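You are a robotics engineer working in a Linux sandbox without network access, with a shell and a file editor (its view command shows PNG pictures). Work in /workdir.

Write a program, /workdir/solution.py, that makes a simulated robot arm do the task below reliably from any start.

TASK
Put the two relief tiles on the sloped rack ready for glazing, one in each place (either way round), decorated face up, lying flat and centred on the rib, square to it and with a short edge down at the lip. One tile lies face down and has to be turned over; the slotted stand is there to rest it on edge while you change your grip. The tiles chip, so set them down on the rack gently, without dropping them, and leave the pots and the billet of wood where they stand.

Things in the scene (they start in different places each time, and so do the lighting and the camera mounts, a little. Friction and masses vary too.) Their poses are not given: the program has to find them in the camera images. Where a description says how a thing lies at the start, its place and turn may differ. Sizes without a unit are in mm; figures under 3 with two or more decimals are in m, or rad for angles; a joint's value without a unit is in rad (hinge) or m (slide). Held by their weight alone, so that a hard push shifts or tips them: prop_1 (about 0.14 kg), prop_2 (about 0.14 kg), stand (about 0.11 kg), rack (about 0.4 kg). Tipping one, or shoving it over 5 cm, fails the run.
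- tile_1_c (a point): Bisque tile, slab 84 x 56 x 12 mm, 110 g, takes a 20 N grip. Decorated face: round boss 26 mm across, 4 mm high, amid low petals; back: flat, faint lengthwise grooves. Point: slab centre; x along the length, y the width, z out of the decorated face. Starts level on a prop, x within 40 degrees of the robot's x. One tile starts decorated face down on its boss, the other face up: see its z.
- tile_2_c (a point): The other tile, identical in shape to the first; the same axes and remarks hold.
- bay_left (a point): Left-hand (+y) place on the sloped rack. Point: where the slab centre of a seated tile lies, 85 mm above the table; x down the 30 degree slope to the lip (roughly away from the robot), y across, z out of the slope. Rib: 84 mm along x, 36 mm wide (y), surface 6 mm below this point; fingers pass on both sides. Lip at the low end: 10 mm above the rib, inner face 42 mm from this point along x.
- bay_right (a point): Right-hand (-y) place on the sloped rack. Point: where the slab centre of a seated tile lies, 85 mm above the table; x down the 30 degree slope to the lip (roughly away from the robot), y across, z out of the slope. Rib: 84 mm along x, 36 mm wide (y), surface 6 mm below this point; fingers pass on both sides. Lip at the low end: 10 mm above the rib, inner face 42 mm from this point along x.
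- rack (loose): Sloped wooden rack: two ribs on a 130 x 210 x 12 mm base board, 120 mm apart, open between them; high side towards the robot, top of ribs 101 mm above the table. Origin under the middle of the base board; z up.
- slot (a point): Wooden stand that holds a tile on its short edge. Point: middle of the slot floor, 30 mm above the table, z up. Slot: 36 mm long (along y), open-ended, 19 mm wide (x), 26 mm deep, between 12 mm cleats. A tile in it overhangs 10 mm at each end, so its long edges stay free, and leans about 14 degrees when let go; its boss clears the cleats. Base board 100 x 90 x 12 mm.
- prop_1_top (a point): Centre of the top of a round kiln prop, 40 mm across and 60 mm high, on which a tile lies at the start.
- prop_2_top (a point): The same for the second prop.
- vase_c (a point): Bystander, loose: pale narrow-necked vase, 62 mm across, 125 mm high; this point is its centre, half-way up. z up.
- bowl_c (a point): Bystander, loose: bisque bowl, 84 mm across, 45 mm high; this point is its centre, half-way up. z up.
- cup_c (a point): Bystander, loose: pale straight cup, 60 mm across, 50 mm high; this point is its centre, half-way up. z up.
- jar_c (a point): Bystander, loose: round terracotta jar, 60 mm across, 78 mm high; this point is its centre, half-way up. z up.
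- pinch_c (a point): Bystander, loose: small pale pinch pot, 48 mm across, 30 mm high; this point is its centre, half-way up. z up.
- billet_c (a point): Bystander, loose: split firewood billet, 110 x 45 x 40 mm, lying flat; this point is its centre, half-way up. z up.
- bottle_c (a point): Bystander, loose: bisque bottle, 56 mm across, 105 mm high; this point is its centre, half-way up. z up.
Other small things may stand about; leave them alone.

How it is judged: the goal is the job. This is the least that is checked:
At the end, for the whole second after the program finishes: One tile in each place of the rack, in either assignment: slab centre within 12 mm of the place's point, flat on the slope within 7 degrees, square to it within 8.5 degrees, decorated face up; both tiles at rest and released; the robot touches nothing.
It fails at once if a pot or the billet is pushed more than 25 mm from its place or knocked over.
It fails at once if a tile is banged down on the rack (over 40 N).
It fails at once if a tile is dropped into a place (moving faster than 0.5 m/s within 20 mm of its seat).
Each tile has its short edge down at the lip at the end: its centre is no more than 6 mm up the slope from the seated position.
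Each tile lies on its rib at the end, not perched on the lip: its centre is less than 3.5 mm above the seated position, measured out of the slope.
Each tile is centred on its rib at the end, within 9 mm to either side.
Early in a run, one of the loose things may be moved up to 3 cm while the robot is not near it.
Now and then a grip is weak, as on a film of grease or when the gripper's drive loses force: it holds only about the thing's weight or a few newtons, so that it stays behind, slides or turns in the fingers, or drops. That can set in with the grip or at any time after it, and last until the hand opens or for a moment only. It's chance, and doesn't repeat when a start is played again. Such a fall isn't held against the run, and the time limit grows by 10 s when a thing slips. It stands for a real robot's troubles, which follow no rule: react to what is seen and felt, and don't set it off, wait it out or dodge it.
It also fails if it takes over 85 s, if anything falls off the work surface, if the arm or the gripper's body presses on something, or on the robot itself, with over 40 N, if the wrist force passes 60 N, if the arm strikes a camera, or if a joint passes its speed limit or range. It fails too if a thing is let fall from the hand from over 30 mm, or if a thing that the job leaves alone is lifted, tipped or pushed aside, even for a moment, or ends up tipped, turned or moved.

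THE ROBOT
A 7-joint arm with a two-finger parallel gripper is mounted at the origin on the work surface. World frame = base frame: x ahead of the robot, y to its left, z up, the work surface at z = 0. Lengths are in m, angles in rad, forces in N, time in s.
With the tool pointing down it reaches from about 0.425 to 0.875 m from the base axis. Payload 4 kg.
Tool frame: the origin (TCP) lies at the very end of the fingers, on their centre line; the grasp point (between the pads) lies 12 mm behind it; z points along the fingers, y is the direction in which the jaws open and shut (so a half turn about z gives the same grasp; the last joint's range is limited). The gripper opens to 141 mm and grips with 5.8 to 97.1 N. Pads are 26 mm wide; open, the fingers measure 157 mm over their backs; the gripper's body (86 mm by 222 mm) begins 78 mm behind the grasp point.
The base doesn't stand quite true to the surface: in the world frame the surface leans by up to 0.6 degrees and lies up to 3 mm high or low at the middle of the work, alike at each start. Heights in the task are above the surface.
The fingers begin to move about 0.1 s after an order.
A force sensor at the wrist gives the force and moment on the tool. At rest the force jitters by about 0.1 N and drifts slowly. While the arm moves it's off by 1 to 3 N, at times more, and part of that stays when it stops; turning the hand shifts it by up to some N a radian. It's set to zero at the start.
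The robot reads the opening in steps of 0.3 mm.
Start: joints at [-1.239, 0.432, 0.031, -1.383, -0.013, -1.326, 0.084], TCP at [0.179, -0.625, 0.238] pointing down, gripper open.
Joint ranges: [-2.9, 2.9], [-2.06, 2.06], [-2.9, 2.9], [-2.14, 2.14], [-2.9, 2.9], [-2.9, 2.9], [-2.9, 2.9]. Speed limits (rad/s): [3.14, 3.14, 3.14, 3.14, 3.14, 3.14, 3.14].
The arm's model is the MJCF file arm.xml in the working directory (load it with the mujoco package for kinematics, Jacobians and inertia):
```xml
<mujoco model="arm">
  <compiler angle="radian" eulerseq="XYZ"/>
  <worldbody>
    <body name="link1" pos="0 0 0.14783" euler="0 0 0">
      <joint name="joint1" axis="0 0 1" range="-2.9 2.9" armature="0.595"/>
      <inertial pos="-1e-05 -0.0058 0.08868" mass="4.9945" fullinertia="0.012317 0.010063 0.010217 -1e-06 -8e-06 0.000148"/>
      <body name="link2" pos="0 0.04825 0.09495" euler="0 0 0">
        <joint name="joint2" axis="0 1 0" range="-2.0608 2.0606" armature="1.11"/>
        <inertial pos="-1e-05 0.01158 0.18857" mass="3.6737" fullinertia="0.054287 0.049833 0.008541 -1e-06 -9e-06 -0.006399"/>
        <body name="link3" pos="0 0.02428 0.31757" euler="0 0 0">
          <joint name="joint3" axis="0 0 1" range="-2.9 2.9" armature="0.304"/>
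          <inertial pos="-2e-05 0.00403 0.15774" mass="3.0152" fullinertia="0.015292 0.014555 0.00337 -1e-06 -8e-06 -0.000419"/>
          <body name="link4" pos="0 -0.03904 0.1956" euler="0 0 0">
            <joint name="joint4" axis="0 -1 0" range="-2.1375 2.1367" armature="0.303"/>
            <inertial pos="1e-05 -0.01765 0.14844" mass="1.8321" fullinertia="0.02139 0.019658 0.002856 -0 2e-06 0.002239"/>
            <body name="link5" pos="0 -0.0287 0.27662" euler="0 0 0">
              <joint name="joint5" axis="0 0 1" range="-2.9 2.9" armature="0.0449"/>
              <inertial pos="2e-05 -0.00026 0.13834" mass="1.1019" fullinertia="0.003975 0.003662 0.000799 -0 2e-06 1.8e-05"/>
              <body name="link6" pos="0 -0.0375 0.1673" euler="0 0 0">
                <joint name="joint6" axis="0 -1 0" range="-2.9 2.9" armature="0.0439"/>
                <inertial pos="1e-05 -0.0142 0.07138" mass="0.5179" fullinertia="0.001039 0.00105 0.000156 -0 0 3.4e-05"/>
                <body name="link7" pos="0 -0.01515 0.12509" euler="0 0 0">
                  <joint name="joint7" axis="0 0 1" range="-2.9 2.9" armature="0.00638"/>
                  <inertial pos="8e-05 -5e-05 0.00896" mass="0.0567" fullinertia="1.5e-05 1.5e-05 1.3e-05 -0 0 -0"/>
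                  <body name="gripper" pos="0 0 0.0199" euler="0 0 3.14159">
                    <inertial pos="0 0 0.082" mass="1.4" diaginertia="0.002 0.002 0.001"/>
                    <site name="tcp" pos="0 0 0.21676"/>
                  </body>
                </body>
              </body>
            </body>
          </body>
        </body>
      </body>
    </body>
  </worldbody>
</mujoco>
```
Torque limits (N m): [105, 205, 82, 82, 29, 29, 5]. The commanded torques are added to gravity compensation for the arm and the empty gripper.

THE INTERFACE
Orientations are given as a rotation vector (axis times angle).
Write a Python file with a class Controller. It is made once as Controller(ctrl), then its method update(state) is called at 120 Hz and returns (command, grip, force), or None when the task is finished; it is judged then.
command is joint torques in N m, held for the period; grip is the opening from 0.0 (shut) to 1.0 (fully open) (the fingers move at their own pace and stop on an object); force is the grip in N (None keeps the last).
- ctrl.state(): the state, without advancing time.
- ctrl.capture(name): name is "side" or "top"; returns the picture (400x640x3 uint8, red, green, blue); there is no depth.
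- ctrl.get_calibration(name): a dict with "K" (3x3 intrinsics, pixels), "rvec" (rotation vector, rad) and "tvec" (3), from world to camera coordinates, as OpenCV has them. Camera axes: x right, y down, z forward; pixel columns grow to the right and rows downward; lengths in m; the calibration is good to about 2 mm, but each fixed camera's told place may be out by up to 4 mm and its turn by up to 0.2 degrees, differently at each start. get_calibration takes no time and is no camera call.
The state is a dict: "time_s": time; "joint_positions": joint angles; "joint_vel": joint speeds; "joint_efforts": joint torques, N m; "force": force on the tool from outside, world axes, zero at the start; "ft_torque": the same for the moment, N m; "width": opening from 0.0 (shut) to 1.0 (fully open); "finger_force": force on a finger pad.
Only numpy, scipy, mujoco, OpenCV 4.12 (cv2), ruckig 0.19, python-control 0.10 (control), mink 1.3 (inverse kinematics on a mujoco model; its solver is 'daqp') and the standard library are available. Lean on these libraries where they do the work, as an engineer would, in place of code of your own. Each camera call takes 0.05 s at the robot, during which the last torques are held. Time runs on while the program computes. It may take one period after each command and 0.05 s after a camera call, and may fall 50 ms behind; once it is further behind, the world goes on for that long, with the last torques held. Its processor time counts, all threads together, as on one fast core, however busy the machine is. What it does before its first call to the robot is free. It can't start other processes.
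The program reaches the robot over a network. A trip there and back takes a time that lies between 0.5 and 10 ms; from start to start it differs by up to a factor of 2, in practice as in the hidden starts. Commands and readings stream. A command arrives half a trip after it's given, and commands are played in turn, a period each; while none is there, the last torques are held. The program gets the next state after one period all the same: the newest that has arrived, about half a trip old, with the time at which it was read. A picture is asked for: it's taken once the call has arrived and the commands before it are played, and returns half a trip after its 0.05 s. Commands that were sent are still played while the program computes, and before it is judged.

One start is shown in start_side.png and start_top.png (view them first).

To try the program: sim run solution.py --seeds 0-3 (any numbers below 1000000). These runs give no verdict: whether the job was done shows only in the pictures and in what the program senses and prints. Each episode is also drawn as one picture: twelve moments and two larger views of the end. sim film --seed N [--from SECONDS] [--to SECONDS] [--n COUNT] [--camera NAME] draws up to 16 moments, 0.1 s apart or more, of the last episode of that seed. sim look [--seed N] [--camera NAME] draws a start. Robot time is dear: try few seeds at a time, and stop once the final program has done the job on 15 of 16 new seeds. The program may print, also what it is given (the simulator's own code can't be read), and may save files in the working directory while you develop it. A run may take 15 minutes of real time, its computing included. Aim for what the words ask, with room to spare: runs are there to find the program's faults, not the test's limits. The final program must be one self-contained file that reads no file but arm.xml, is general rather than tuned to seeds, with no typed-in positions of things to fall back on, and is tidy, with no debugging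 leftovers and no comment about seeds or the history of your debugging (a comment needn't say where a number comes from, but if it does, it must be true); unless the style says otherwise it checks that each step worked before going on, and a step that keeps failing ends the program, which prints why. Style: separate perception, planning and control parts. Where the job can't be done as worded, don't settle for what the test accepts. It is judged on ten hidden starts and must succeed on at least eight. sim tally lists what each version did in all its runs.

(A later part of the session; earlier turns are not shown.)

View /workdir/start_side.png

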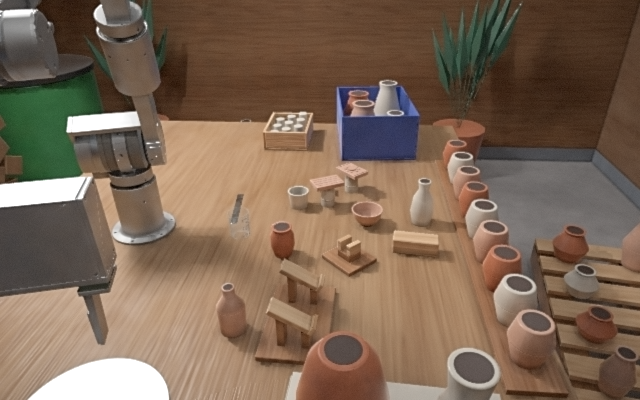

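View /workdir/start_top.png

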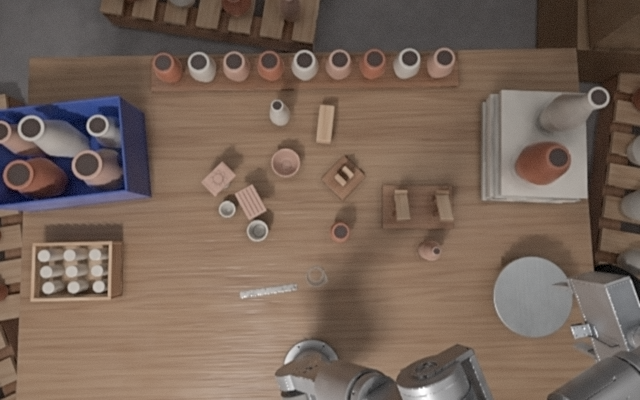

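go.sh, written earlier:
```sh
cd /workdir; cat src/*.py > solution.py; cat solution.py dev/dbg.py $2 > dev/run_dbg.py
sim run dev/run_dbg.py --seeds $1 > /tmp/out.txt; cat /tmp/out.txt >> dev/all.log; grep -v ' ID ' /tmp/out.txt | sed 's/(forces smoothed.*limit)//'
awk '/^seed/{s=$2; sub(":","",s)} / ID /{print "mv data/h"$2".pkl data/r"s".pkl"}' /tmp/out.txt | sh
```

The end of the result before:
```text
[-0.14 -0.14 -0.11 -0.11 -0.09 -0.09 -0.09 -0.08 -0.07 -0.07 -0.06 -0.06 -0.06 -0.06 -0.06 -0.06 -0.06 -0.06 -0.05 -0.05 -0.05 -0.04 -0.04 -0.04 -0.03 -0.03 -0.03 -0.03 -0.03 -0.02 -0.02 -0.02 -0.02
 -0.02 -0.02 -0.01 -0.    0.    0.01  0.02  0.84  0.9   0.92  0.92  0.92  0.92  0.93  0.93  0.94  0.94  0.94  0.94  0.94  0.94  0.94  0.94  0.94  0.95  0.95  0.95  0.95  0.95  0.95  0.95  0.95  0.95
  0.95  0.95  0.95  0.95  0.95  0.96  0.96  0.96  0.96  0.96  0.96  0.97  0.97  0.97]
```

```bash
cd /workdir; PYTHONPATH=dev python - <<'E'
from ed import *
sub(C,"    return (tensor[:, :2] * doubled).sum() > 0.35 * tensor[:, 2].sum()","    return ((tensor[:, :2] * doubled).sum(axis=1) / (tensor[:, 2] + 1e-6)).mean() > 0.22")
sub(C,"    guesses = [expected] + slide(TILE, turned, expected[:3, :3].T[free], 22.5 * MM, views, blockers)[:8]\n",
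'''    axes = expected[:3, :3].T[free]
    guesses = (slide(TILE, [expected], axes, 7.5 * MM, views, blockers)
               + slide(TILE, turned, axes, 22.5 * MM, views, blockers)[:8])
''')
sub(C,"    loose = max((fit(TILE, guess, views, blockers, spread) for guess in guesses), key=credit)","    loose = max((fit(TILE, guess, views, blockers, spread) for guess in [expected] + guesses), key=credit)")
sub(C,'''                if name in TILES and (prop := self.prop_under(name)):
                    self.poses[prop] = shift(*(found.pose - pose)[:2, 3]) @ self.poses[prop]
''','''                for other in self.moving_with(name):
                    self.poses[other] = found.pose @ inverse(pose) @ self.poses[other]
''')
sub(C,"    def follow(self",'''    def moving_with(self, name):
        """The prop under a tile, or the tiles on the rack."""
        if name == "rack":
            return [tile for tile in TILES for bay in BAYS if distance(self.poses[name] @ bay, self.poses[tile]) < 15 * MM]
        return [self.prop_under(name)] if name in TILES and self.prop_under(name) else []

    def follow(self''')
sub(B,"\nBYSTANDERS","RACK.hulls += [corners(box((-35, 35), (y - 12, y + 12), (12, 60))) for y in (60, -60)]  # The ribs' legs.\n\nBYSTANDERS")
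sub(E,"1.7, 1.7, 2.0]","1.6, 1.6, 1.8]")
sub(F,"        self.grip = transfer.grip\n        yield from self.travel(transfer.put","        yield from self.travel(transfer.put")
sub(F,'''now held")
''','''now held")
        self.grip = transfer.grip
''')
span(F,"    def lower_straight","    def lower_into_bay",'''    def lower_straight(self, place):
        """Lower the tile into the slot or onto a prop. If it lands on a cleat, feel for the slot to either side."""
        robot, seat = self.robot, place_pose(self.scene, place)
        for sideways in self.SLOT_SEARCH if place.thing == "stand" else [0]:
            grip = shift(z=sideways) @ self.grip
            tool = seat @ grip
            if not ((yield from robot.feel_towards(shift(z=SLOT_DEPTH + 8 * MM) @ tool, settle=0.3))
                    or (yield from robot.touch(shift(z=6 * MM) @ tool, pace=2))):
                yield from robot.touch(shift(z=-4 * MM) @ tool)
            if robot.tool[2, 3] - tool[2, 3] < 12 * MM:
                self.grip = grip
                return
            yield from robot.move_straight(shift(z=5 * MM) @ robot.tool, settle=0)
        raise StepFailed(f"{self.tile} met something on the way down to the {place.thing}")

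''')
sub(F,"    LAST_CHECK_TIME","    SLOT_SEARCH = np.array([0, 5, -5, 10, -10]) * MM\n    LAST_CHECK_TIME")
sub(E,"    def touch(self, goal):\n        return (yield from self.feel_towards(goal, self.TOUCH_SPEED,","    def touch(self, goal, pace=1):\n        return (yield from self.feel_towards(goal, pace * self.TOUCH_SPEED,")
sub(F,"robot.feel_towards(tool, 2 * robot.TOUCH_SPEED, robot.TOUCH_FORCE)","robot.touch(tool, pace=2)")
span(F,"            on_floor =","        else:","            found = find_tile_in_slot(scene, tile, views, place_pose(scene, place))\n")
sub('/workdir/dev/dbg.py',"if r is None or st['time_s']>94:","if r is None or (st['time_s']>83.5 and not hasattr(s,'dumped')):\n            s.dumped=1")
sub('/workdir/dev/dbg.py',"'wb'));return None","'wb'))")
E
cat > dev/off.py <<'E'
_ls=Job.lower_straight
def ls(s,place):
    s.grip=shift(z=.007)@s.grip; print('INJECT 7 mm error'); return (yield from _ls(s,place))
Job.lower_straight=ls
E
sh dev/go.sh 44,46,47 dev/drop.py | grep -v 'inbay';  sh dev/go.sh 15 dev/off.py | grep -v 'inbay'
```

```text
seed 44: stopped at 85.00 s: out of time (85.0 s, 7.77 s of it while the program computed)
  peaks : {'wrist_N': 5.97, 'joint_speed': 0.6}
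  printed:
    5.2  MOVED rack [-7.7 22.7 -0. ]
    5.2 s: rack moved
    5.2 plan tile 2 ('rack', 0) [15, 14] 0.0 0.0
    10.8  held [-1.1  0.  -0.5] [-0. -0.  0.] 0.59 0.53 1.2
    12.9  held [-0.9  0.   0.1] [ 0.  -0.1 -0. ] 0.54 0.29 0.9
    16.0   lower_into_bay [0.4 0.  0.8] [ 0.   0.1 -0.1] Fmax 3.6 end 2.1
    17.7 plan tile 1 ('stand', 1) [45, 45] 0.0 0.0
    23.7  held [-0.   0.   0.6] [-0.  -0.1 -0. ] 0.50 0.63 0.7
    26.4  held [ 0.9  0.  -2.7] [-0.   0.1 -0. ] 0.60 0.45 2.9
    29.5   lower_straight [-1.9 -0.7  0.2] [ 0.2 -0.1  0.1] Fmax 4.1 end 3.9
    31.2  inslot [-0.  -0.1 -0.1] [-0.  -0.2  0. ] 0.48 0.58
    31.2 plan tile 1 ('stand', 0) [8, 8] 0.0 0.5
    INJECT at 38.8
    36.8  held [-0.8 -0.   2.1] [ 0.  -0.1 -0. ] 0.59 0.20 2.4
    39.6 s: tile 1 has slipped out of the fingers
    43.2  LOST [511.7 143.9   9.8] [  0.    0.2 -10. ] 0.70 0.89
    43.2 plan tile 1 ('prop 1', 7) [14, 15] 7.0 0.0
    52.4  held [ 1.   0.  -0.1] [0.  0.1 0. ] 0.59 0.78 1.1
    54.5  held [ 0.6 -0.   0.7] [-0.  -0.1  0. ] 0.49 0.88 1.0
    57.7   lower_straight [-0.  -0.2  0.2] [ 0. -0. -0.] Fmax 4.8 end 4.1
    59.4 plan tile 1 ('stand', 1) [45, 45] 0.0 0.0
    64.7  held [0.9 0.  1.1] [-0.  -0.1 -0. ] 0.43 0.87 1.4
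    67.5  held [ 0.1  0.  -2.8] [-0.   0.1  0. ] 0.63 0.51 2.9
    70.6   lower_straight [-1.2 -0.8  0.2] [ 0.2 -0.1  0.1] Fmax 5.1 end 4.9
    72.3  inslot [-0.  -0.1 -0.3] [-0. -0.  0.] 0.46 0.58
    72.3 plan tile 1 ('stand', 0) [7, 8] 0.0 0.5
    77.9  held [-0.8  0.   2.4] [ 0.  -0.1 -0. ] 0.56 0.19 2.6
    80.7  held [ 0.2 -0.   0.1] [ 0.  -0.1 -0. ] 0.47 0.30 0.2
    80.7  MOVED cup [1.6 7.8 0. ]
    80.7 s: cup moved
    81.8  held [ 0.2  0.  -0.2] [ 0.  -0.1 -0. ] 0.47 0.30 0.4
    FINAL tile 1 [-154.9  319.8   -7.8] [ 2.1 60.5 -1. ] 0.46
    FINAL tile 2 [-0.9 -0.   0. ] [ 0.  -0.  -1.1] 0.64
    shifted {'rack': 24.0, 'prop 1': 1.3, 'prop 2': 2.5, 'cup': 8.0} minscore 0.46 table [0.  0.  1.1] [-0.3  0.   0. ]
    WEAK [38.9 39.6] 84
seed 46: ran (65.93 s, 4.85 s of it while the program computed)
  peaks : {'wrist_N': 4.11, 'joint_speed': 0.75}
  printed:
    5.2  MOVED rack [-10.3  15.9   0. ]
    5.2 s: rack moved
    5.2 plan tile 1 ('rack', 0) [0, 30] 0.0 0.0
    11.2  held [-0.6 -0.   0.5] [ 0.  -0.1 -0. ] 0.45 0.57 0.8
    13.7  held [-0.8  0.   1.2] [ 0.  -0.1  0. ] 0.55 0.33 1.4
    16.8   lower_into_bay [ 0.2 -0.1  0.7] [0.  0.1 0.1] Fmax 3.5 end 1.8
    18.5 plan tile 2 ('stand', 1) [38, 52] 0.9 0.0
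    INJECT at 25.2
    25.2  held [-0.9  0.   0.2] [-0. -0.  0.] 0.39 0.54 1.0
    26.7 s: tile 2 has slipped out of the fingers
    30.0  LOST [594.2 179.9  68.1] [  0.1   0.2 -10. ] 0.71 1.00
    30.0 plan tile 2 ('stand', 1) [38, 52] 0.4 0.0
    38.4  held [-0.1  0.   1.7] [-0. -0. -0.] 0.52 0.51 1.7
    42.0  held [ 0.5  0.  -4.4] [ 0.  -0.3  0. ] 0.32 0.44 4.7
    45.2   lower_straight [-0.5 -0.2 -0.1] [ 0.1 -0.   0.1] Fmax 4.8 end 4.3
    46.9  inslot [-0.  -0.  -0.3] [-0.1 -0.5  0. ] 0.35 0.45
    46.9 plan tile 2 ('rack', 1) [22, 38] 0.4 1.1
    53.5  held [0.  0.  1.4] [ 0. -0. -0.] 0.40 0.42 1.4
    56.9  held [-1.5  0.  -0.5] [-0.  -0.1 -0. ] 0.41 0.41 1.6
    60.3   lower_into_bay [ 0.5 -0.  -0. ] [ 0.1 -0.  -0. ] Fmax 4.2 end 0.3
    Both tiles are seated on the rack.
    FINAL tile 1 [-1.3  0.3 -0. ] [-0.  -0.  -0.2] 0.63
    FINAL tile 2 [2.5 1.  0. ] [0.  0.  0.1] 0.55
    shifted {'rack': 18.5, 'prop 1': 2.2} minscore 0.47 table [0.  0.  0.9] [-0.3  0.1  0. ]
    WEAK [25.6 26.7] 137
seed 47: ran (79.33 s, 5.88 s of it while the program computed)
  peaks : {'wrist_N': 3.98, 'joint_speed': 0.6}
  printed:
    5.1  MOVED rack [16.9 11.8  0. ]
    5.1 s: rack moved
    5.1 plan tile 1 ('rack', 0) [8, 22] 0.0 0.0
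    10.7  held [-0.3 -0.  -0.7] [-0.  -0.1  0. ] 0.54 0.49 0.9
    13.3  held [-1.2 -0.  -0. ] [-0.   0.1 -0. ] 0.59 0.41 1.2
    16.4   lower_into_bay [ 0.5 -0.4  0.4] [ 0.1  0.  -0.3] Fmax 3.2 end 0.4
    18.1 plan tile 2 ('stand', 1) [45, 45] 0.1 0.0
    24.5  held [ 0.8 -0.   0.4] [0.  0.1 0. ] 0.66 0.58 1.0
    26.7  held [-1.   0.   1.2] [-0.   0.1 -0. ] 0.49 0.93 1.6
    29.8   lower_straight [-1.4  0.5  0.1] [-0.  -0.1  0.1] Fmax 5.0 end 4.2
    31.5  inslot [-0.   0.3 -0.1] [ 0.1  0.3 -0. ] 0.46 0.93
    31.5 plan tile 2 ('rack', 1) [23, 38] 1.2 0.2
    INJECT at 38.1
    37.5  held [-1.  -0.  -0.1] [0. 0. 0.] 0.59 0.20 1.0
    39.5 s: tile 2 has slipped out of the fingers
    42.8  LOST [533.6  62.4  30.4] [-5.4 -8.4 -1. ] 0.62 1.00
    42.8 plan tile 2 ('prop 2', 3) [51, 45] 5.9 0.4
    52.0  held [-0.   2.3 -1.1] [-0.1  0.   0. ] 0.58 0.54 2.5
    55.8  held [0.  1.8 0.6] [-0. -0.  0.] 0.53 0.40 1.9
    59.2   lower_straight [-0.4  0.6 -2.4] [0.1 0.1 0. ] Fmax 4.6 end 4.1
    61.0 plan tile 2 ('rack', 1) [15, 15] 0.0 0.0
    67.3  held [-0.9  0.   0.1] [-0.  -0.4 -0. ] 0.55 0.55 1.0
    70.7  held [-0.1 -0.  -1.2] [-0.   0.2 -0. ] 0.56 0.34 1.4
    73.8   lower_into_bay [-0.7 -0.7  0.4] [ 0.   0.1 -0.1] Fmax 3.8 end 2.6
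    Both tiles are seated on the rack.
    FINAL tile 1 [-1.  -0.8 -0. ] [ 0.   0.  -1.1] 0.59
    FINAL tile 2 [-2.3 -0.   0. ] [ 0.   0.  -1.3] 0.53
    shifted {'rack': 21.0, 'prop 1': 2.4, 'prop 2': 1.8} minscore 0.52 table [0.  0.  0.9] [-0.3 -0.   0. ]
    WEAK [38.2 39.5] 160
seed 44 drawn, picture: /workdir/pics/film_67_44.png
seed 46 drawn, picture: /workdir/pics/film_67_46.png
seed 47 drawn, picture: /workdir/pics/film_67_47.png
3 run
seed 15: ran (69.66 s, 3.49 s of it while the program computed)
  peaks : {'wrist_N': 7.2, 'joint_speed': 0.72}
  printed:
    5.1  MOVED rack [19.3 15.9  0. ]
    5.1 s: rack moved
    5.1 plan tile 1 ('rack', 0) [0, 29] 0.0 0.0
    11.0  held [-0.6 -0.  -0. ] [-0.  -0.1 -0. ] 0.36 0.51 0.6
    13.6  held [ 0.3  0.  -1. ] [ 0.  -0.1 -0. ] 0.48 0.50 1.1
    16.7   lower_into_bay [-0.2 -0.2  0.4] [-0.   0.1 -0. ] Fmax 4.6 end 2.2
    18.4 plan tile 2 ('stand', 1) [45, 45] 0.0 0.2
    23.9  held [-0.2 -0.   0.2] [0. 0. 0.] 0.64 0.63 0.3
    26.6  held [ 1.  -0.  -0.2] [-0.   0.1  0. ] 0.66 0.58 1.1
    INJECT 7 mm error
    32.8   lower_straight [-1.3 -0.6 -5.1] [ 0.  -0.  -0.1] Fmax 9.0 end 5.1
    34.5  inslot [-0.1 -0.2  1.6] [-0.2  0.5  0. ] 0.52 0.70
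    34.5 plan tile 2 ('stand', 0) [7, 8] 0.0 1.1
    41.2  held [-1.4  0.   1.6] [-0.  -0.1 -0. ] 0.49 0.19 2.2
    44.4  held [-0.1 -0.  -1.3] [0.  0.1 0. ] 0.41 0.29 1.3
    INJECT 7 mm error
    50.6   lower_straight [-1.9 -0.4 -4.7] [-0. -0.  0.] Fmax 9.6 end 4.7
    52.3  inslot [-0.   0.1  3.2] [-0.1 -0.3 -0. ] 0.48 0.42
    52.3 plan tile 2 ('rack', 1) [37, 23] 0.0 0.0
    58.7  held [-1.7 -0.  -0.5] [0.  0.2 0. ] 0.46 0.26 1.8
    61.4  held [-0.  0. -1.] [ 0.   0.1 -0. ] 0.40 0.39 1.1
    64.6   lower_into_bay [ 0.9  0.2 -0.2] [-0.1 -0.   0. ] Fmax 3.1 end 0.8
    Both tiles are seated on the rack.
    FINAL tile 1 [-2.1  0.1 -0. ] [ 0.   0.  -0.9] 0.55
    FINAL tile 2 [-1.5  0.4 -0. ] [ 0.  -0.  -1.2] 0.67
    shifted {'rack': 25.9} minscore 0.43 table [0.  0.  1.7] [-0.2  0.1  0. ]
seed 15 drawn, picture: /workdir/pics/film_68_15.png
1 run
```

```bash
cd /workdir; cat > /tmp/b.py <<'E'
import sys; sys.path.insert(0,'dev')
from v import *
for s in (1,2,5,11,15,21,25,40,41,42,43,44,46,47):
    L,pics,cams=pickle.load(open(f'data/r{s}.pkl','rb'));vs=views(pics[0],cams);sc=Scene(vs);o=[]
    for n in sc.scores:
        p=sc.poses[n];b=sc.boxes(n);f0=judge(SHAPES[n],p,vs,b);z=(inverse(sc.table)@p)[2,3]
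        z-= 0 if n not in TILES else .066+.004*(p[2,2]<0)
        f=fit(SHAPES[n],slide(SHAPES[n],[shift(z=-z)@p],np.eye(3)[:2],.0125,vs,b)[0],vs,b,SLID)
        o.append(f'{n[:3]} {z/MM:.1f}'+(f' [{distance(p,f.pose)/MM:.0f} {f0.score:.2f}>{f.score:.2f}]' if distance(p,f.pose)>.003 else ''))
    print(s,', '.join(o))
E
OMP_NUM_THREADS=1 python /tmp/b.py; python dev/sc.py 44:0:cup 44:80.7:cup
```

View /workdir/pics/z1.png

```text
1 rac 0.5, sta 0.2, til 0.2, til -0.9, bow 0.4, cup 0.6, jar -1.7, vas 0.3, pin 0.7, bot 0.7, bil -1.1
2 rac 0.9, sta -0.3, til -0.6, til 0.1, bow -1.1, cup -0.2, jar 0.4, vas 0.4, pin 0.9, bot -0.2, bil -0.4
5 rac 0.9, sta -0.2, til -0.3, til 0.0, bow -1.1, cup -0.0, jar 1.2, vas 0.4, pin 0.9, bot -1.2, bil -0.6
11 rac 0.5, sta -0.1, til -1.2, til -1.3, bow 0.1, cup 1.5, jar 0.3, vas 0.7, pin 1.2, bot -0.5, bil -1.0
15 rac 1.5, sta -1.5, til 0.0, til -0.0, bow -0.0, cup 0.3, jar 0.1, vas -0.1, pin 0.6, bot -0.4, bil -0.4
21 rac 0.9, sta -0.1, til -0.1, til -0.1, bow -0.8, cup 0.1, jar 0.2, vas 0.5, pin 0.7, bot -0.8, bil -0.5
25 rac 1.6, sta -0.6, til -0.6, til -0.2, bow 0.3, cup 0.6, jar 0.4, vas 0.0, pin 0.3, bot -0.8, bil -1.1
40 rac 0.7, sta -0.2, til 0.6, til 0.1, bow -1.3, cup 0.0, jar 1.0, vas 0.4, pin -0.3, bot -0.8, bil -0.3
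41 rac 0.9, sta -1.9, til -0.7, til -1.0, bow 0.3, cup 0.6, jar 0.6, vas 0.1, pin 2.6, bot 0.4, bil -2.0
42 rac 1.4, sta -1.2, til -0.5, til 0.8, bow -0.4, cup 0.4, jar 0.2, vas -0.6, pin 1.1, bot -0.5, bil -0.7
43 rac 0.9, sta -1.0, til -0.9, til -0.9, bow -0.0, cup 0.9, jar 0.4, vas 0.5, pin 0.9, bot -0.2, bil -0.6
44 rac 0.6, sta -0.5, til -0.7, til 0.8, bow -0.9, cup -0.0, jar 0.2, vas 0.2, pin 1.1, bot -0.2, bil -0.7
46 rac 0.7, sta -1.6, til -0.9, til -0.4, bow -0.1, cup 0.6, jar -0.1, vas 1.1, pin 1.2, bot 0.1, bil -0.6
47 rac 1.7, sta -0.2, til 0.7, til 0.7, bow -1.4, cup 0.0, jar 0.3, vas 0.1, pin -0.3, bot -1.2, bil -0.4
```

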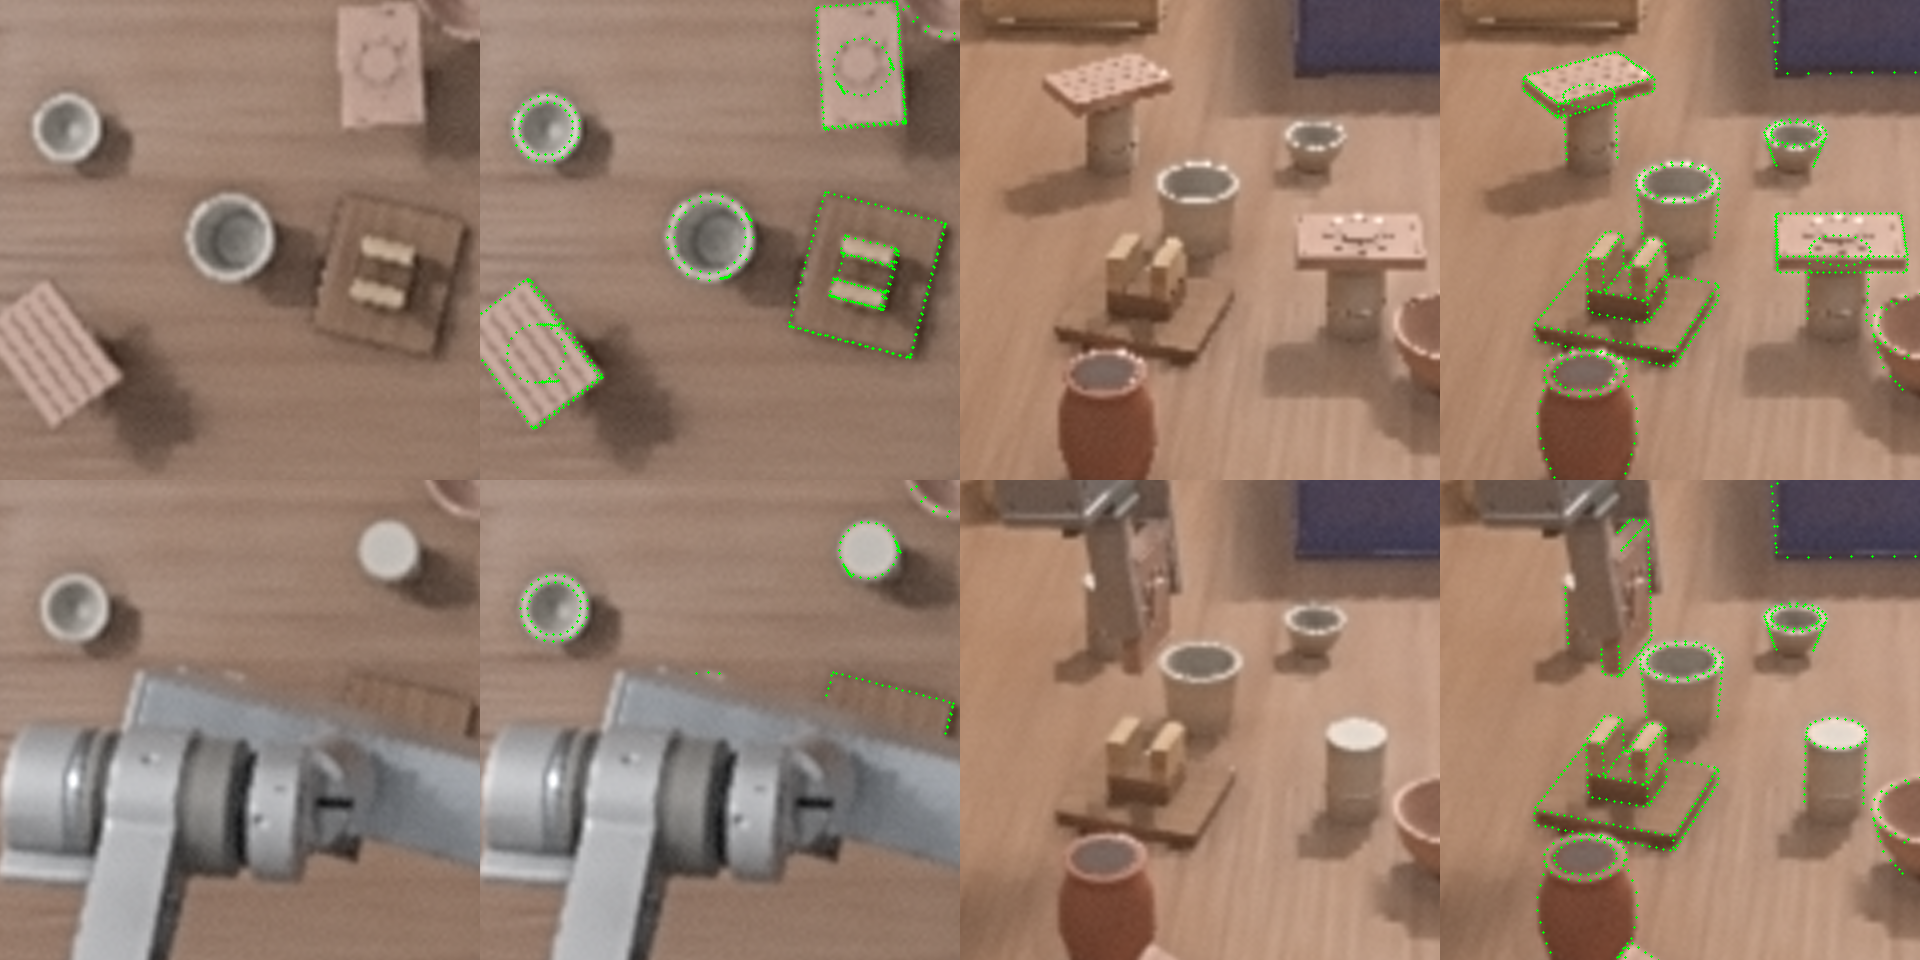

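```bash
cd /workdir; cat > dev/moved.py <<'E'
from v import *
for s in sys.argv[1:]:
    L,pics,cams=pickle.load(open(f'data/r{s}.pkl','rb'));sc=Scene(views(pics[0],cams));P0=dict(sc.poses)
    for p in (pics[3:] if s=='44' else pics[-1:]):
        vs=views(p,cams);sc.poses=dict(p['poses']);o=[]
        for n in (['cup','stand'] if s=='44' else [*BYSTANDERS,'stand']):
            b=sc.boxes(n);f=fit(SHAPES[n],slide(SHAPES[n],[P0[n]],np.eye(3)[:2],.0125,vs,b)[0],vs,b,SLID)
            o.append(f'{n[:3]} {((f.pose-P0[n])[:2,3]/MM).round(1)} {f.score:.2f} {f.seen:.1f}' if s=='44' else f'{n[:3]} {distance(f.pose,P0[n])/MM:.1f}')
        print(s,'%.1f'%p['state']['time_s'],*o)
E
OMP_NUM_THREADS=1 python dev/moved.py 44 1 2 5 15 21 25 40 41 42 43 46 47; python dev/sc.py 44:43:cup
```

View /workdir/pics/z1.png

```text
44 5.2 cup [-0.1 -0. ] 0.78 1.0 sta [0.  0.4] 0.46 1.0
44 7.4 cup [-0.  -0.5] 0.69 0.5 sta [0.  0.2] 0.48 1.0
44 10.8 cup [-0.3 -0.4] 0.70 0.5 sta [0.  0.2] 0.49 1.0
44 12.9 cup [-0.2 -0.1] 0.82 0.5 sta [0.4 0.1] 0.44 0.6
44 17.7 cup [-0.2 -0.1] 0.82 0.5 sta [0.3 0.1] 0.45 0.6
44 20.3 cup [-0.2 -0.1] 0.64 1.0 sta [-0.1  0.2] 0.47 1.0
44 23.7 cup [-0.1 -0. ] 0.69 1.0 sta [-0.2  0.2] 0.48 1.0
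44 26.4 cup [-0.1 -0. ] 0.78 1.0 sta [-0.2 -0.6] 0.54 0.6
44 31.2 cup [-0.4 -0.2] 0.73 0.9 sta [-0.7 -0.9] 0.49 0.5
44 33.4 cup [-2.7 -6. ] 0.64 0.3 sta [-0. -0.] 0.47 0.6
44 36.8 cup [-2.8 -5.5] 0.68 0.3 sta [-0.2 -0.2] 0.53 0.6
44 39.6 cup [1.6 7.4] 0.54 0.5 sta [-0.7 -0.6] 0.50 0.5
44 43.2 cup [1.4 7.9] 0.77 1.0 sta [ 0.  -0.4] 0.51 1.0
44 48.5 cup [1.5 7.9] 0.77 1.0 sta [ 0.1 -0.6] 0.45 1.0
44 52.4 cup [1.2 8.2] 0.78 1.0 sta [ 0.3 -0.5] 0.43 1.0
44 54.5 cup [1.3 8.1] 0.78 1.0 sta [ 0.  -0.3] 0.50 1.0
44 59.4 cup [1.3 8.1] 0.78 1.0 sta [-0.  -0.4] 0.49 1.0
44 61.3 cup [1.3 8.1] 0.77 1.0 sta [-0.  -0.3] 0.50 1.0
44 64.7 cup [1.3 8.1] 0.77 1.0 sta [-0.  -0.3] 0.50 1.0
44 67.5 cup [1.2 8.2] 0.78 1.0 sta [-0.3 -1. ] 0.53 0.6
44 72.3 cup [0.9 8.2] 0.77 0.9 sta [-0.4 -1.3] 0.49 0.5
44 74.5 cup [-1.8 12.6] 0.64 0.4 sta [-0.  -0.5] 0.48 0.6
44 77.9 cup [-1.1  1.7] 0.69 0.4 sta [-0.1 -0.7] 0.52 0.6
44 80.7 cup [1.6 7.8] 0.67 0.5 sta [-0.7 -0.4] 0.49 0.5
44 81.8 cup [1.6 8.2] 0.69 0.6 sta [-0.6 -0.5] 0.49 0.5
1 38.4 bow 0.9 cup 0.1 jar 0.1 vas 0.1 pin 0.2 bot 0.8 bil 0.3 sta 0.1
2 48.5 bow 0.3 cup 0.2 jar 0.2 vas 0.2 pin 0.2 bot 0.5 bil 0.2 sta 0.2
5 51.0 bow 0.4 cup 0.1 jar 0.1 vas 0.2 pin 0.3 bot 0.7 bil 0.2 sta 0.0
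15 68.2 bow 0.6 cup 0.3 jar 0.0 vas 0.1 pin 0.2 bot 0.7 bil 0.3 sta 0.8
21 57.9 bow 0.2 cup 0.0 jar 0.3 vas 0.1 pin 0.0 bot 0.3 bil 0.3 sta 0.0
25 53.6 bow 0.4 cup 0.1 jar 0.2 vas 0.3 pin 0.2 bot 0.2 bil 0.1 sta 0.0
40 79.8 bow 0.3 cup 0.3 jar 0.4 vas 0.3 pin 0.3 bot 1.0 bil 0.2 sta 0.1
41 92.0 bow 0.7 cup 0.1 jar 0.2 vas 0.1 pin 0.4 bot 1.2 bil 0.1 sta 8.0
42 50.4 bow 0.2 cup 0.1 jar 0.5 vas 0.2 pin 0.1 bot 0.4 bil 0.1 sta 0.3
43 68.1 bow 0.4 cup 0.1 jar 0.2 vas 0.1 pin 0.1 bot 0.8 bil 0.4 sta 1.4
46 64.4 bow 0.3 cup 0.2 jar 0.2 vas 0.3 pin 0.0 bot 0.2 bil 0.2 sta 0.4
47 77.8 bow 0.9 cup 0.2 jar 0.3 vas 0.1 pin 0.4 bot 3.4 bil 0.6 sta 0.2
```

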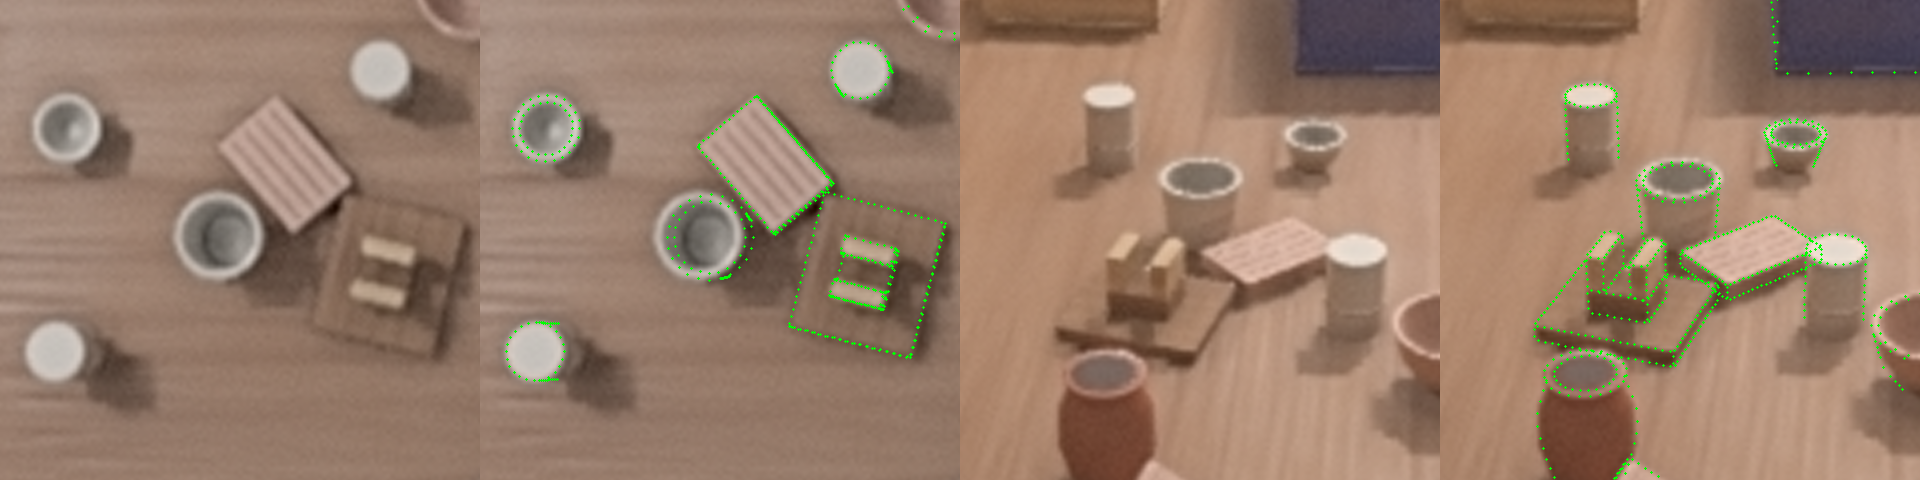

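```bash
cd /workdir; PYTHONPATH=dev python - <<'E'
from ed import *
span(C,"            in_doubt =","                for other in self.moving_with",'''            in_full_view = stayed.seen > 0.75
            missed = stayed.seen > 0.2 and stayed.score < 0.8 * self.scores[name]
            if abs(pose[2, 2]) < 0.95 or not (in_full_view or missed):
                continue
            guess, = slide(shape, [pose], np.eye(3)[:2], 35 * MM, views, blockers)
            found = fit(shape, guess, views, blockers, SLID)
            clearer = in_full_view and found.seen > self.seen[name] + 0.15
            lead = 0.0 if clearer else 0.07 if in_full_view else 0.12
            if found.score > max(stayed.score + lead, 0.7 * self.scores[name]):
''')
sub(F,'''            print("Both tiles are seated on the rack.")''','''            self.report_seats()''')
sub(F,"    def rack_tiles",'''    def report_seats(self):
        for tile in TILES:
            seat = inverse(place_pose(self.scene, self.bay_of(tile))) @ self.scene.poses[tile]
            self.report(f"{tile} is seated: {-seat[0, 3] / MM:.1f} mm up the slope, {abs(seat[1, 3]) / MM:.1f} mm "
                        f"off centre, {abs(np.arcsin(seat[1, 0])) / DEG:.1f} degrees off square")

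    def rack_tiles''')
E
cat src/*.py > solution.py; awk 'length>120{print FILENAME": "FNR": "length}' src/*.py; sed -n '/^class Scene/,/^# Planning/p' solution.py; cat src/f_task.py
```

```text
src/c_perc.py: 66: 126
src/c_perc.py: 309: 123
src/c_perc.py: 389: 123
src/d_plan.py: 101: 123
src/d_plan.py: 117: 124
src/d_plan.py: 162: 129
src/d_plan.py: 229: 121
class Scene:
    """Where everything is. Views come as (top, side)."""

    def __init__(self, views):
        self.poses, self.scores, self.seen = {}, {}, {}
        for name, yaws in (("rack", np.arange(-45, 46, 3) * DEG), ("stand", HALF_TURN)):
            guesses = search(SHAPES[name], views[0], 0, yaws, count=3)
            self.record(name, best_of(fit(SHAPES[name], pose, views) for pose in guesses))
        guesses = search(TILE, views[0], PROP.height + (TILE_THICKNESS + BOSS_HEIGHT) / 2, HALF_TURN)
        fits = [fit(TILE, pose, views) for pose in guesses]
        for tile, prop in TILES.items():
            found = best_of(fits)
            fits = [f for f in fits if distance(f.pose, found.pose) > TILE_WIDTH]
            self.record(tile, found._replace(pose=with_true_face(found.pose, views[0])))
            rise = PROP.height + TILE_THICKNESS / 2 + BOSS_HEIGHT * (self.poses[tile][2, 2] < 0)
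            self.poses[prop] = shift(*found.pose[:3, 3] - rise * UP)
        self.tile_tints = [np.median(np.vstack([self.tints(tile, self.poses[tile], view) for tile in TILES]), axis=0)
                           for view in views]
        self.find_bystanders(views)
        feet = np.array([pose[:3, 3] for name, pose in self.poses.items() if name not in TILES])
        a, b, c = np.linalg.lstsq(np.c_[feet[:, :2], np.ones(len(feet))], feet[:, 2], rcond=None)[0]
        self.table = shift(z=c) @ turn(b, -a)
        for name, shape in FURNITURE.items():
            yaws, count = ([0.0], 16) if isinstance(shape, RoundShape) else (np.arange(-15, 16, 1.5) * DEG, 3)
            guesses = search(shape, views[0], 0, yaws, BENCH_AREA, count)
            found = best_of(fit(shape, pose, views, blurs=(3, 1)) for pose in guesses)
            if found.score > 2 * RECOGNISED:
                self.poses[name] = found.pose

    def record(self, name, found, least=RECOGNISED):
        if found.score < least:
            raise StepFailed(f"cannot find {name} in the pictures")
        self.poses[name], self.scores[name], self.seen[name] = found

    def find_bystanders(self, views):
        """The pots look alike, so share the likely spots out among them."""
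        blockers, spots, fits = self.boxes(), [], {}
        for row, shape in enumerate(BYSTANDERS.values()):
            yaws, count = ([0.0], 10) if isinstance(shape, RoundShape) else (HALF_TURN, 3)
            for guess in search(shape, views[0], 0, yaws, count=count):
                found = fit(shape, guess, views, blockers, blurs=(1.5,))
                if all(distance(spot, found.pose) > 35 * MM for spot in spots):
                    spots.append(found.pose)
                column = np.argmin([distance(spot, found.pose) for spot in spots])
                fits[row, column] = best_of([found, fits.get((row, column), found)])
        scores = np.zeros((len(BYSTANDERS), len(spots)))
        for key, found in fits.items():
            scores[key] = found.score
        for name, key in zip(BYSTANDERS, zip(*linear_sum_assignment(scores, maximize=True))):
            self.record(name, fits.get(key, Fit(None, 0, 0)))

    def boxes(self, without=None):
        return [b for name, pose in self.poses.items() if name != without for b in placed(SHAPES[name].boxes, pose)]

    def tints(self, tile, pose, view):
        return view.tints(apply(pose, TILE_SURFACE), self.boxes(tile) + placed(TILE.boxes, pose))

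    def merit(self, tile, found, views):
        """How credible a fit of a tile is, by its edges, its colour and how much of it is in sight."""
        matches = []
        for view, (hue, saturation) in zip(views, self.tile_tints):
            hues, saturations = self.tints(tile, found.pose, view).T
            matches += list(np.exp(-((hues - hue) / 0.17) ** 2) * (saturations > 0.55 * saturation))
        return (found.score + 0.6 * sum(matches) / (len(matches) + 5)) * min(1, 0.6 + found.seen)

    def prop_under(self, tile):
        return next((prop for prop in TILES.values()
                     if distance(self.poses[prop] @ shift(z=PROP.height), self.poses[tile]) < 30 * MM), None)

    def moving_with(self, name):
        """The prop under a tile, or the tiles on the rack."""
        if name == "rack":
            return [tile for tile in TILES for bay in BAYS if distance(self.poses[name] @ bay, self.poses[tile]) < 15 * MM]
        return [self.prop_under(name)] if name in TILES and self.prop_under(name) else []

    def follow(self, views, without=None):
        """Find again whatever is no longer seen at its place; return the names of what has moved."""
        moved = []
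        for name in [name for name in self.scores if name != without]:
            shape, pose, blockers = SHAPES[name], self.poses[name], self.boxes(name)
            stayed = judge(shape, pose, views, blockers)
            in_full_view = stayed.seen > 0.75
            missed = stayed.seen > 0.2 and stayed.score < 0.8 * self.scores[name]
            if abs(pose[2, 2]) < 0.95 or not (in_full_view or missed):
                continue
            guess, = slide(shape, [pose], np.eye(3)[:2], 35 * MM, views, blockers)
            found = fit(shape, guess, views, blockers, SLID)
            clearer = in_full_view and found.seen > self.seen[name] + 0.15
            lead = 0.0 if clearer else 0.07 if in_full_view else 0.12
            if found.score > max(stayed.score + lead, 0.7 * self.scores[name]):
                for other in self.moving_with(name):
                    self.poses[other] = found.pose @ inverse(pose) @ self.poses[other]
                self.poses[name], self.seen[name] = found.pose, found.seen
                if distance(pose, found.pose) > 3 * MM:
                    moved.append(name)
        return moved

    def refine(self, name, views, spread):
        found = fit(SHAPES[name], self.poses[name], views, self.boxes(name), spread)
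        if found.score > RECOGNISED and found.seen > 0.25:
            self.poses[name] = found.pose


def find_held_tile(scene, tile, views, expected, tool):
    """The tile in the jaws, where it can only slide and turn between the pads, and how far its corners have shifted."""
    blockers = scene.boxes(tile)
    free = np.abs(tool[:3, 1] @ expected[:3, :3]) < 0.5
    spread = np.r_[free * 2 * MM, ~free * 3 * DEG]
    firm = fit(TILE, expected, views, blockers, np.r_[free * 0.7 * MM, ~free * 0.25 * DEG], (2, 1.2, 0.8))
    turned = [expected @ turn(*~free * angle) for angle in HALF_TURN]
    axes = expected[:3, :3].T[free]
    guesses = (slide(TILE, [expected], axes, 7.5 * MM, views, blockers)
               + slide(TILE, turned, axes, 22.5 * MM, views, blockers)[:8])

    def change(found):
        return np.linalg.norm(apply(found.pose, TILE.points) - apply(expected, TILE.points), axis=1).max()

    def credit(found):
        between_pads = (abs(apply(inverse(found.pose) @ tool, -PAD_DEPTH * UP)) < TILE.boxes[0].half + 15 * MM).all()
        return between_pads * scene.merit(tile, found, views) - 0.003 * change(found) / MM

    loose = max((fit(TILE, guess, views, blockers, spread) for guess in [expected] + guesses), key=credit)
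    found = loose if credit(loose) > max(credit(firm) + 0.08, CREDIBLE) else firm
    return found, change(found)


def find_tile_in_bay(bay, guess, views, blockers):
    """The tile lying on a bay's rib, unless the views clearly show it some other way."""
    seat = inverse(bay) @ guess
    flat = bay @ shift(*seat[:2, 3]) @ turn(z=np.arctan2(seat[1, 0], seat[0, 0]))
    lying, anyhow = (fit(TILE, flat, views, blockers, spread) for spread in (SLID, ANYHOW))
    return anyhow if anyhow.score > lying.score + 0.1 else lying


def find_tile_in_slot(scene, tile, views, upright):
    """The tile on its edge in the stand: upright as it was let go, unless it clearly leans."""
    pivot, blockers = shift(x=(TILE_LENGTH - SLOT_DEPTH) / 2), scene.boxes(tile)
    fits = {lean: fit(TILE, upright @ pivot @ turn(y=lean * DEG) @ inverse(pivot), views, blockers, IN_SLOT)
            for lean in (0, 14, -14)}
    return fits[max(fits, key=lambda lean: scene.merit(tile, fits[lean], views) - 0.01 * abs(lean))]


def find_lost_tile(scene, tile, views, guesses):
    """The tile wherever it has come to rest, from views that the arm does not block."""
    blockers, guesses = scene.boxes(tile), list(guesses)
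    for height in np.array([8, 22, 45, 68, 90]) * MM:
        guesses += search(TILE, views[0], height, HALF_TURN)
    for lie, height in ((turn(x=np.pi / 2), TILE_WIDTH / 2), (turn(y=np.pi / 2), TILE_LENGTH / 2),
                        *((turn(*axis * sign * 40 * DEG), 30 * MM) for axis in np.eye(3)[:2] for sign in (1, -1))):
        tipped = BoxShape(placed(TILE.boxes, lie), 5 * MM)
        guesses += [pose @ lie for pose in search(tipped, views[0], height, HALF_TURN)]
    other, = (scene.poses[name] for name in TILES if name != tile)
    fits = [fit(TILE, pose, views, blockers, ANYHOW, (3, 1.5, 0.8)) for pose in guesses if distance(pose, other) > 25 * MM]
    found = max(fits, key=lambda f: scene.merit(tile, f, views) * min(f.seen, 0.7))
    nearest_to_face_on = max(views, key=lambda v: abs(found.pose[:3, 2] @ unit(v.camera.eye - found.pose[:3, 3])))
    last = scene.poses[tile]
    if distance(found.pose, last) < 20 * MM and abs(agreement := found.pose[:3, 2] @ last[:3, 2]) > 0.9:
        return found._replace(pose=found.pose @ turn(x=np.pi * (agreement < 0)))
    return found._replace(pose=with_true_face(found.pose, nearest_to_face_on))


# ======================================================================================
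# Planning
# ======================================================================================
# Task
# ======================================================================================

class GiveUp(Exception):
    """The job cannot be finished; the message says why."""


class Job:
    """The steps of the job, each followed by its check."""

    # Tool poses, high above the work, in which both cameras see the gripper well.
    SHOWING_POSES = [shift(0.56, -0.28, 0.19) @ turn(z=0.1) @ turn(x=np.pi),
                     shift(0.56, 0.18, 0.19) @ turn(z=0.7) @ turn(x=np.pi)]
    MOST_FAILURES, MOST_STEPS, GRIP_TRIES = 6, 20, 3
    SLOT_SEARCH = np.array([0, 5, -5, 10, -10]) * MM
    LAST_CHECK_TIME = 80.0

    def __init__(self, ctrl):
        self.arm, self.collisions = Arm(), Collisions()
        self.robot = Robot(ctrl, self.arm)
        self.parked = self.robot.q.copy()
        self.scene = None
        self.tile = None  # The tile that has been touched and not yet seen at rest again.
        self.grip = None  # The tool's pose in that tile's frame.
        self.failed_picks = []

    def run(self):
        try:
            yield from self.survey()
            yield from self.rack_tiles()
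            self.report_seats()
        except (StepFailed, GiveUp) as failure:
            print(f"Giving up: {failure}.")
        yield from self.robot.hold(0.1)

    def survey(self):
        """Picture the scene while the arm is out of the way, correct the cameras, and find everything."""
        robot = self.robot
        yield from robot.hold(0)
        shots = [(robot.look(), robot.tool)]
        for pose in self.SHOWING_POSES:
            yield from robot.travel(arch(robot.q, next(self.arm.postures(pose)), 0))
            yield from robot.hold(0.3)
            shots.append((robot.look(), robot.tool))
        correct_cameras(shots)
        self.scene = Scene(shots[0][0])
        yield from robot.hold(0)
        yield from self.notice_changes()

    def notice_changes(self):
        """Return whether anything has moved; if the arm hides much of it, step aside for a better look."""
        moved = self.scene.follow(self.robot.look())
        if moved:
            self.report(f"{', '.join(moved)} moved")
        if any(self.scene.seen[name] < 0.7 for name in moved if name not in BYSTANDERS):
            yield from self.step_aside()
            self.scene.follow(self.robot.look())
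        return bool(moved)

    def report(self, message):
        print(f"{self.robot.state['time_s']:.1f} s: {message}")

    def report_seats(self):
        for tile in TILES:
            seat = inverse(place_pose(self.scene, self.bay_of(tile))) @ self.scene.poses[tile]
            self.report(f"{tile} is seated: {-seat[0, 3] / MM:.1f} mm up the slope, {abs(seat[1, 3]) / MM:.1f} mm "
                        f"off centre, {abs(np.arcsin(seat[1, 0])) / DEG:.1f} degrees off square")

    def rack_tiles(self):
        failures = 0
        for _ in range(self.MOST_STEPS):
            try:
                if self.tile and self.robot.carrying and self.robot.holding:
                    yield from self.set_down_nearby()
                elif self.tile:
                    yield from self.find_tile_again()
                elif self.waiting_tiles():
                    yield from self.carry_out(*self.next_transfer())
                else:
                    return (yield from self.check_rack())
            except StepFailed as failure:
                failures += 1
                if failures > self.MOST_FAILURES:
                    raise GiveUp(f"too many steps have failed; the last time, {failure}") from None
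                self.report(failure)
        raise GiveUp("the job is taking too many steps")

    def bay_of(self, tile):
        """The bay in which a tile is properly seated, or None."""
        for bay in places_on("rack"):
            seat = inverse(place_pose(self.scene, bay)) @ self.scene.poses[tile]
            if ((abs(seat[:3, 3]) < np.array([4.5, 6.5, 3]) * MM).all()
                    and min(seat[2, 2], abs(seat[0, 0])) > np.cos(5.5 * DEG)):
                return bay
        return None

    def waiting_tiles(self):
        return [tile for tile in TILES if self.bay_of(tile) is None]

    def free_bays(self):
        taken = [self.bay_of(tile) for tile in TILES if tile != self.tile]
        return [bay for bay in places_on("rack") if bay not in taken]

    def planner(self, tile):
        return Planner(self.arm, self.collisions, self.scene, tile, self.robot.q, self.failed_picks)

    def next_transfer(self):
        """Share out the free bays at the least cost, and start with the tile that is quickest done."""
        tiles, bays = self.waiting_tiles(), self.free_bays()
        plans = {tile: self.planner(tile).plan(bays) for tile in tiles}
        sharings = [{tile: plans[tile][bay] for tile, bay in zip(tiles, order)}
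                    for order in itertools.permutations(bays)]
        chains = min(sharings, key=lambda sharing: sum(min(chain.cost, 100) for chain in sharing.values()))
        tile = min(tiles, key=lambda name: chains[name].cost)
        if not chains[tile].transfers:
            raise GiveUp(f"no grip that is in reach and clear of the other things gets {tile} onto the rack")
        return tile, chains[tile].transfers[0]

    def carry_out(self, tile, transfer):
        self.robot.jaws = transfer.pick.opening
        yield from self.travel(transfer.pick.path[-1])
        if not (yield from self.notice_changes()):
            yield from self.pick(tile, transfer)
            yield from self.put(transfer)

    def travel(self, goal):
        robot = self.robot
        self.collisions.arrange(self.scene, self.tile, inverse(self.grip) if robot.carrying else None)
        path = self.collisions.free_path(robot.q, goal, robot.opening if robot.carrying else robot.jaws)
        yield from robot.travel(path)

    def step_aside(self):
        """Go back to where the arm started, which leaves both cameras a clear view."""
        yield from self.travel(np.r_[self.parked[:6], self.robot.q[6]])

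    def withdraw(self):
        tool = self.arm.tool_pose(self.robot.q)
        if tool[2, 3] < 0.125:
            yield from self.robot.move_straight(above(tool))

    def pick(self, tile, transfer):
        """Grip the tile and lift it; while the grip feels weak, leave it where it was and grip again."""
        robot = self.robot
        self.tile = tile
        tool = self.scene.poses[tile] @ transfer.relabel @ transfer.grip
        self.failed_picks.append(tool)
        if (yield from robot.feel_towards(tool, settle=0.3)):
            raise StepFailed(f"the fingers met something on the way down to {tile}")
        for _ in range(self.GRIP_TRIES):
            self.grip = transfer.grip
            yield from robot.close(gripped_width(self.grip))
            if abs(robot.opening - gripped_width(self.grip)) > 3 * MM:
                raise StepFailed(f"the jaws did not close squarely on {tile}")
            self.failed_picks.clear()
            if robot.holding_firmly:
                robot.carrying = True
                if not (yield from robot.move_straight(above(tool), until=lambda: not robot.holding_firmly)):
                    return self.check_grip(robot.look())
                self.check_grip(robot.look())
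                yield from robot.touch(tool, pace=2)
                if not robot.holding or distance(robot.tool, tool) > 8 * MM:
                    raise StepFailed(f"{tile} slid in a weak grip")
            self.report(f"the grip on {tile} is weak")
            yield from robot.open(transfer.pick.opening)
            yield from robot.move_straight(tool)
        raise StepFailed(f"the grip on {tile} stays weak")

    def check_grip(self, views):
        """See that the tile is still in the hand as it was gripped."""
        if not self.robot.holding:
            raise StepFailed(f"{self.tile} has slipped out of the fingers")
        tool = self.robot.tool
        found, slip = find_held_tile(self.scene, self.tile, views, tool @ inverse(self.grip), tool)
        self.grip = inverse(found.pose) @ tool
        self.scene.poses[self.tile] = found.pose
        if slip > 9 * MM:
            raise StepFailed(f"{self.tile} has shifted in the fingers")

    def put(self, transfer):
        robot, scene, place = self.robot, self.scene, transfer.place
        yield from self.travel(transfer.put.path[-1])
        views = robot.look()
        self.check_grip(views)
        if moved := scene.follow(views, without=self.tile):
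            raise StepFailed(f"{', '.join(moved)} moved")
        if place.thing == "stand":
            scene.refine("stand", views, NUDGED)
        lower = self.lower_into_bay if place.thing == "rack" else self.lower_straight
        yield from lower(place)
        scene.poses[self.tile] = robot.tool @ inverse(self.grip)
        yield from robot.open(transfer.put.opening)
        yield from self.withdraw()
        self.check_placed(place)

    def lower_straight(self, place):
        """Lower the tile into the slot or onto a prop. If it lands on a cleat, feel for the slot to either side."""
        robot, seat = self.robot, place_pose(self.scene, place)
        for sideways in self.SLOT_SEARCH if place.thing == "stand" else [0]:
            grip = shift(z=sideways) @ self.grip
            tool = seat @ grip
            if not ((yield from robot.feel_towards(shift(z=SLOT_DEPTH + 8 * MM) @ tool, settle=0.3))
                    or (yield from robot.touch(shift(z=6 * MM) @ tool, pace=2))):
                yield from robot.touch(shift(z=-4 * MM) @ tool)
            if robot.tool[2, 3] - tool[2, 3] < 12 * MM:
                self.grip = grip
                return
            yield from robot.move_straight(shift(z=5 * MM) @ robot.tool, settle=0)
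        raise StepFailed(f"{self.tile} met something on the way down to the {place.thing}")

    def lower_into_bay(self, place):
        """Touch the rib a little way up the slope, then slide down to the lip."""
        robot, seat = self.robot, place_pose(self.scene, place)
        if not (yield from robot.feel_towards(seat @ shift(-6 * MM, 0, 8 * MM) @ self.grip, 0.07, settle=0.25)):
            yield from robot.touch(seat @ shift(-2 * MM, 0, -4 * MM) @ self.grip)
        height = (inverse(seat) @ robot.tool @ inverse(self.grip))[2, 3]
        if height > 5 * MM:
            raise StepFailed(f"{self.tile} met something above its rib")
        yield from robot.touch(seat @ shift(1 * MM, 0, height + 0.3 * MM) @ self.grip)

    def check_placed(self, place):
        scene, tile = self.scene, self.tile
        views, blockers = self.robot.look(), scene.boxes(tile)
        if place.thing == "rack":
            found = find_tile_in_bay(place_pose(scene, place), scene.poses[tile], views, blockers)
        elif place.thing == "stand":
            found = find_tile_in_slot(scene, tile, views, place_pose(scene, place))
        else:
            found = fit(TILE, place_pose(scene, place), views, blockers, SLID, (3, 1.5, 0.8))
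        if scene.merit(tile, found, views) < CREDIBLE:
            raise StepFailed(f"{tile} is not seen where it was let go")
        scene.record(tile, found, least=0)
        if place.thing == "rack" and self.bay_of(tile) is None:
            raise StepFailed(f"{tile} does not look seated")
        self.tile = None

    def check_rack(self):
        """If there is time, see once more, with the arm out of the way, that both tiles are seated face up."""
        if self.robot.state["time_s"] > self.LAST_CHECK_TIME:
            return
        yield from self.step_aside()
        views, scene = self.robot.look(), self.scene
        bays = {tile: self.bay_of(tile) for tile in TILES}
        scene.refine("rack", views, NUDGED)
        for tile, bay in bays.items():
            found = find_tile_in_bay(place_pose(scene, bay), scene.poses[tile], views, scene.boxes(tile))
            scene.poses[tile] = with_true_face(found.pose, views[0])
            if scene.merit(tile, found, views) < CREDIBLE or self.bay_of(tile) is None:
                self.tile = tile
                raise StepFailed(f"the last check does not show {tile} seated")

    def set_down_nearby(self):
        """After trouble with the tile still in the hand, put it in the nearest place that its grip allows."""
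        yield from self.withdraw()
        transfer = self.planner(self.tile).nearest_put(self.grip, self.free_bays())
        if transfer is None:
            raise GiveUp(f"there is nowhere to set {self.tile} down as it is now held")
        self.grip = transfer.grip
        yield from self.put(transfer)

    def find_tile_again(self):
        """Get the empty hand out of the cameras' way, and search for the tile and whatever it has struck."""
        robot, scene = self.robot, self.scene
        yield from robot.open(max(robot.jaws, robot.opening + 11 * MM * robot.holding))
        yield from self.withdraw()
        yield from self.step_aside()
        views = robot.look()
        scene.follow(views, without=self.tile)
        guesses = [scene.poses[self.tile]] + [place_pose(scene, place) for place in places_on("rack", "stand")]
        scene.record(self.tile, find_lost_tile(scene, self.tile, views, guesses))
        for other in TILES.keys() - {self.tile}:
            stayed = fit(TILE, scene.poses[other], views, scene.boxes(other), SLID)
            if scene.merit(other, stayed, views) < 1.5 * CREDIBLE:
                scene.record(other, find_lost_tile(scene, other, views, [stayed.pose]))
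        for prop in set(TILES.values()) - set(map(scene.prop_under, TILES)):
            scene.refine(prop, views, SLID)
        self.tile = None


class Controller:
    def __init__(self, ctrl):
        self.job = Job(ctrl)
        self.commands = self.job.run()

    def update(self, state):
        self.job.robot.sense(state)
        return next(self.commands, None)
```

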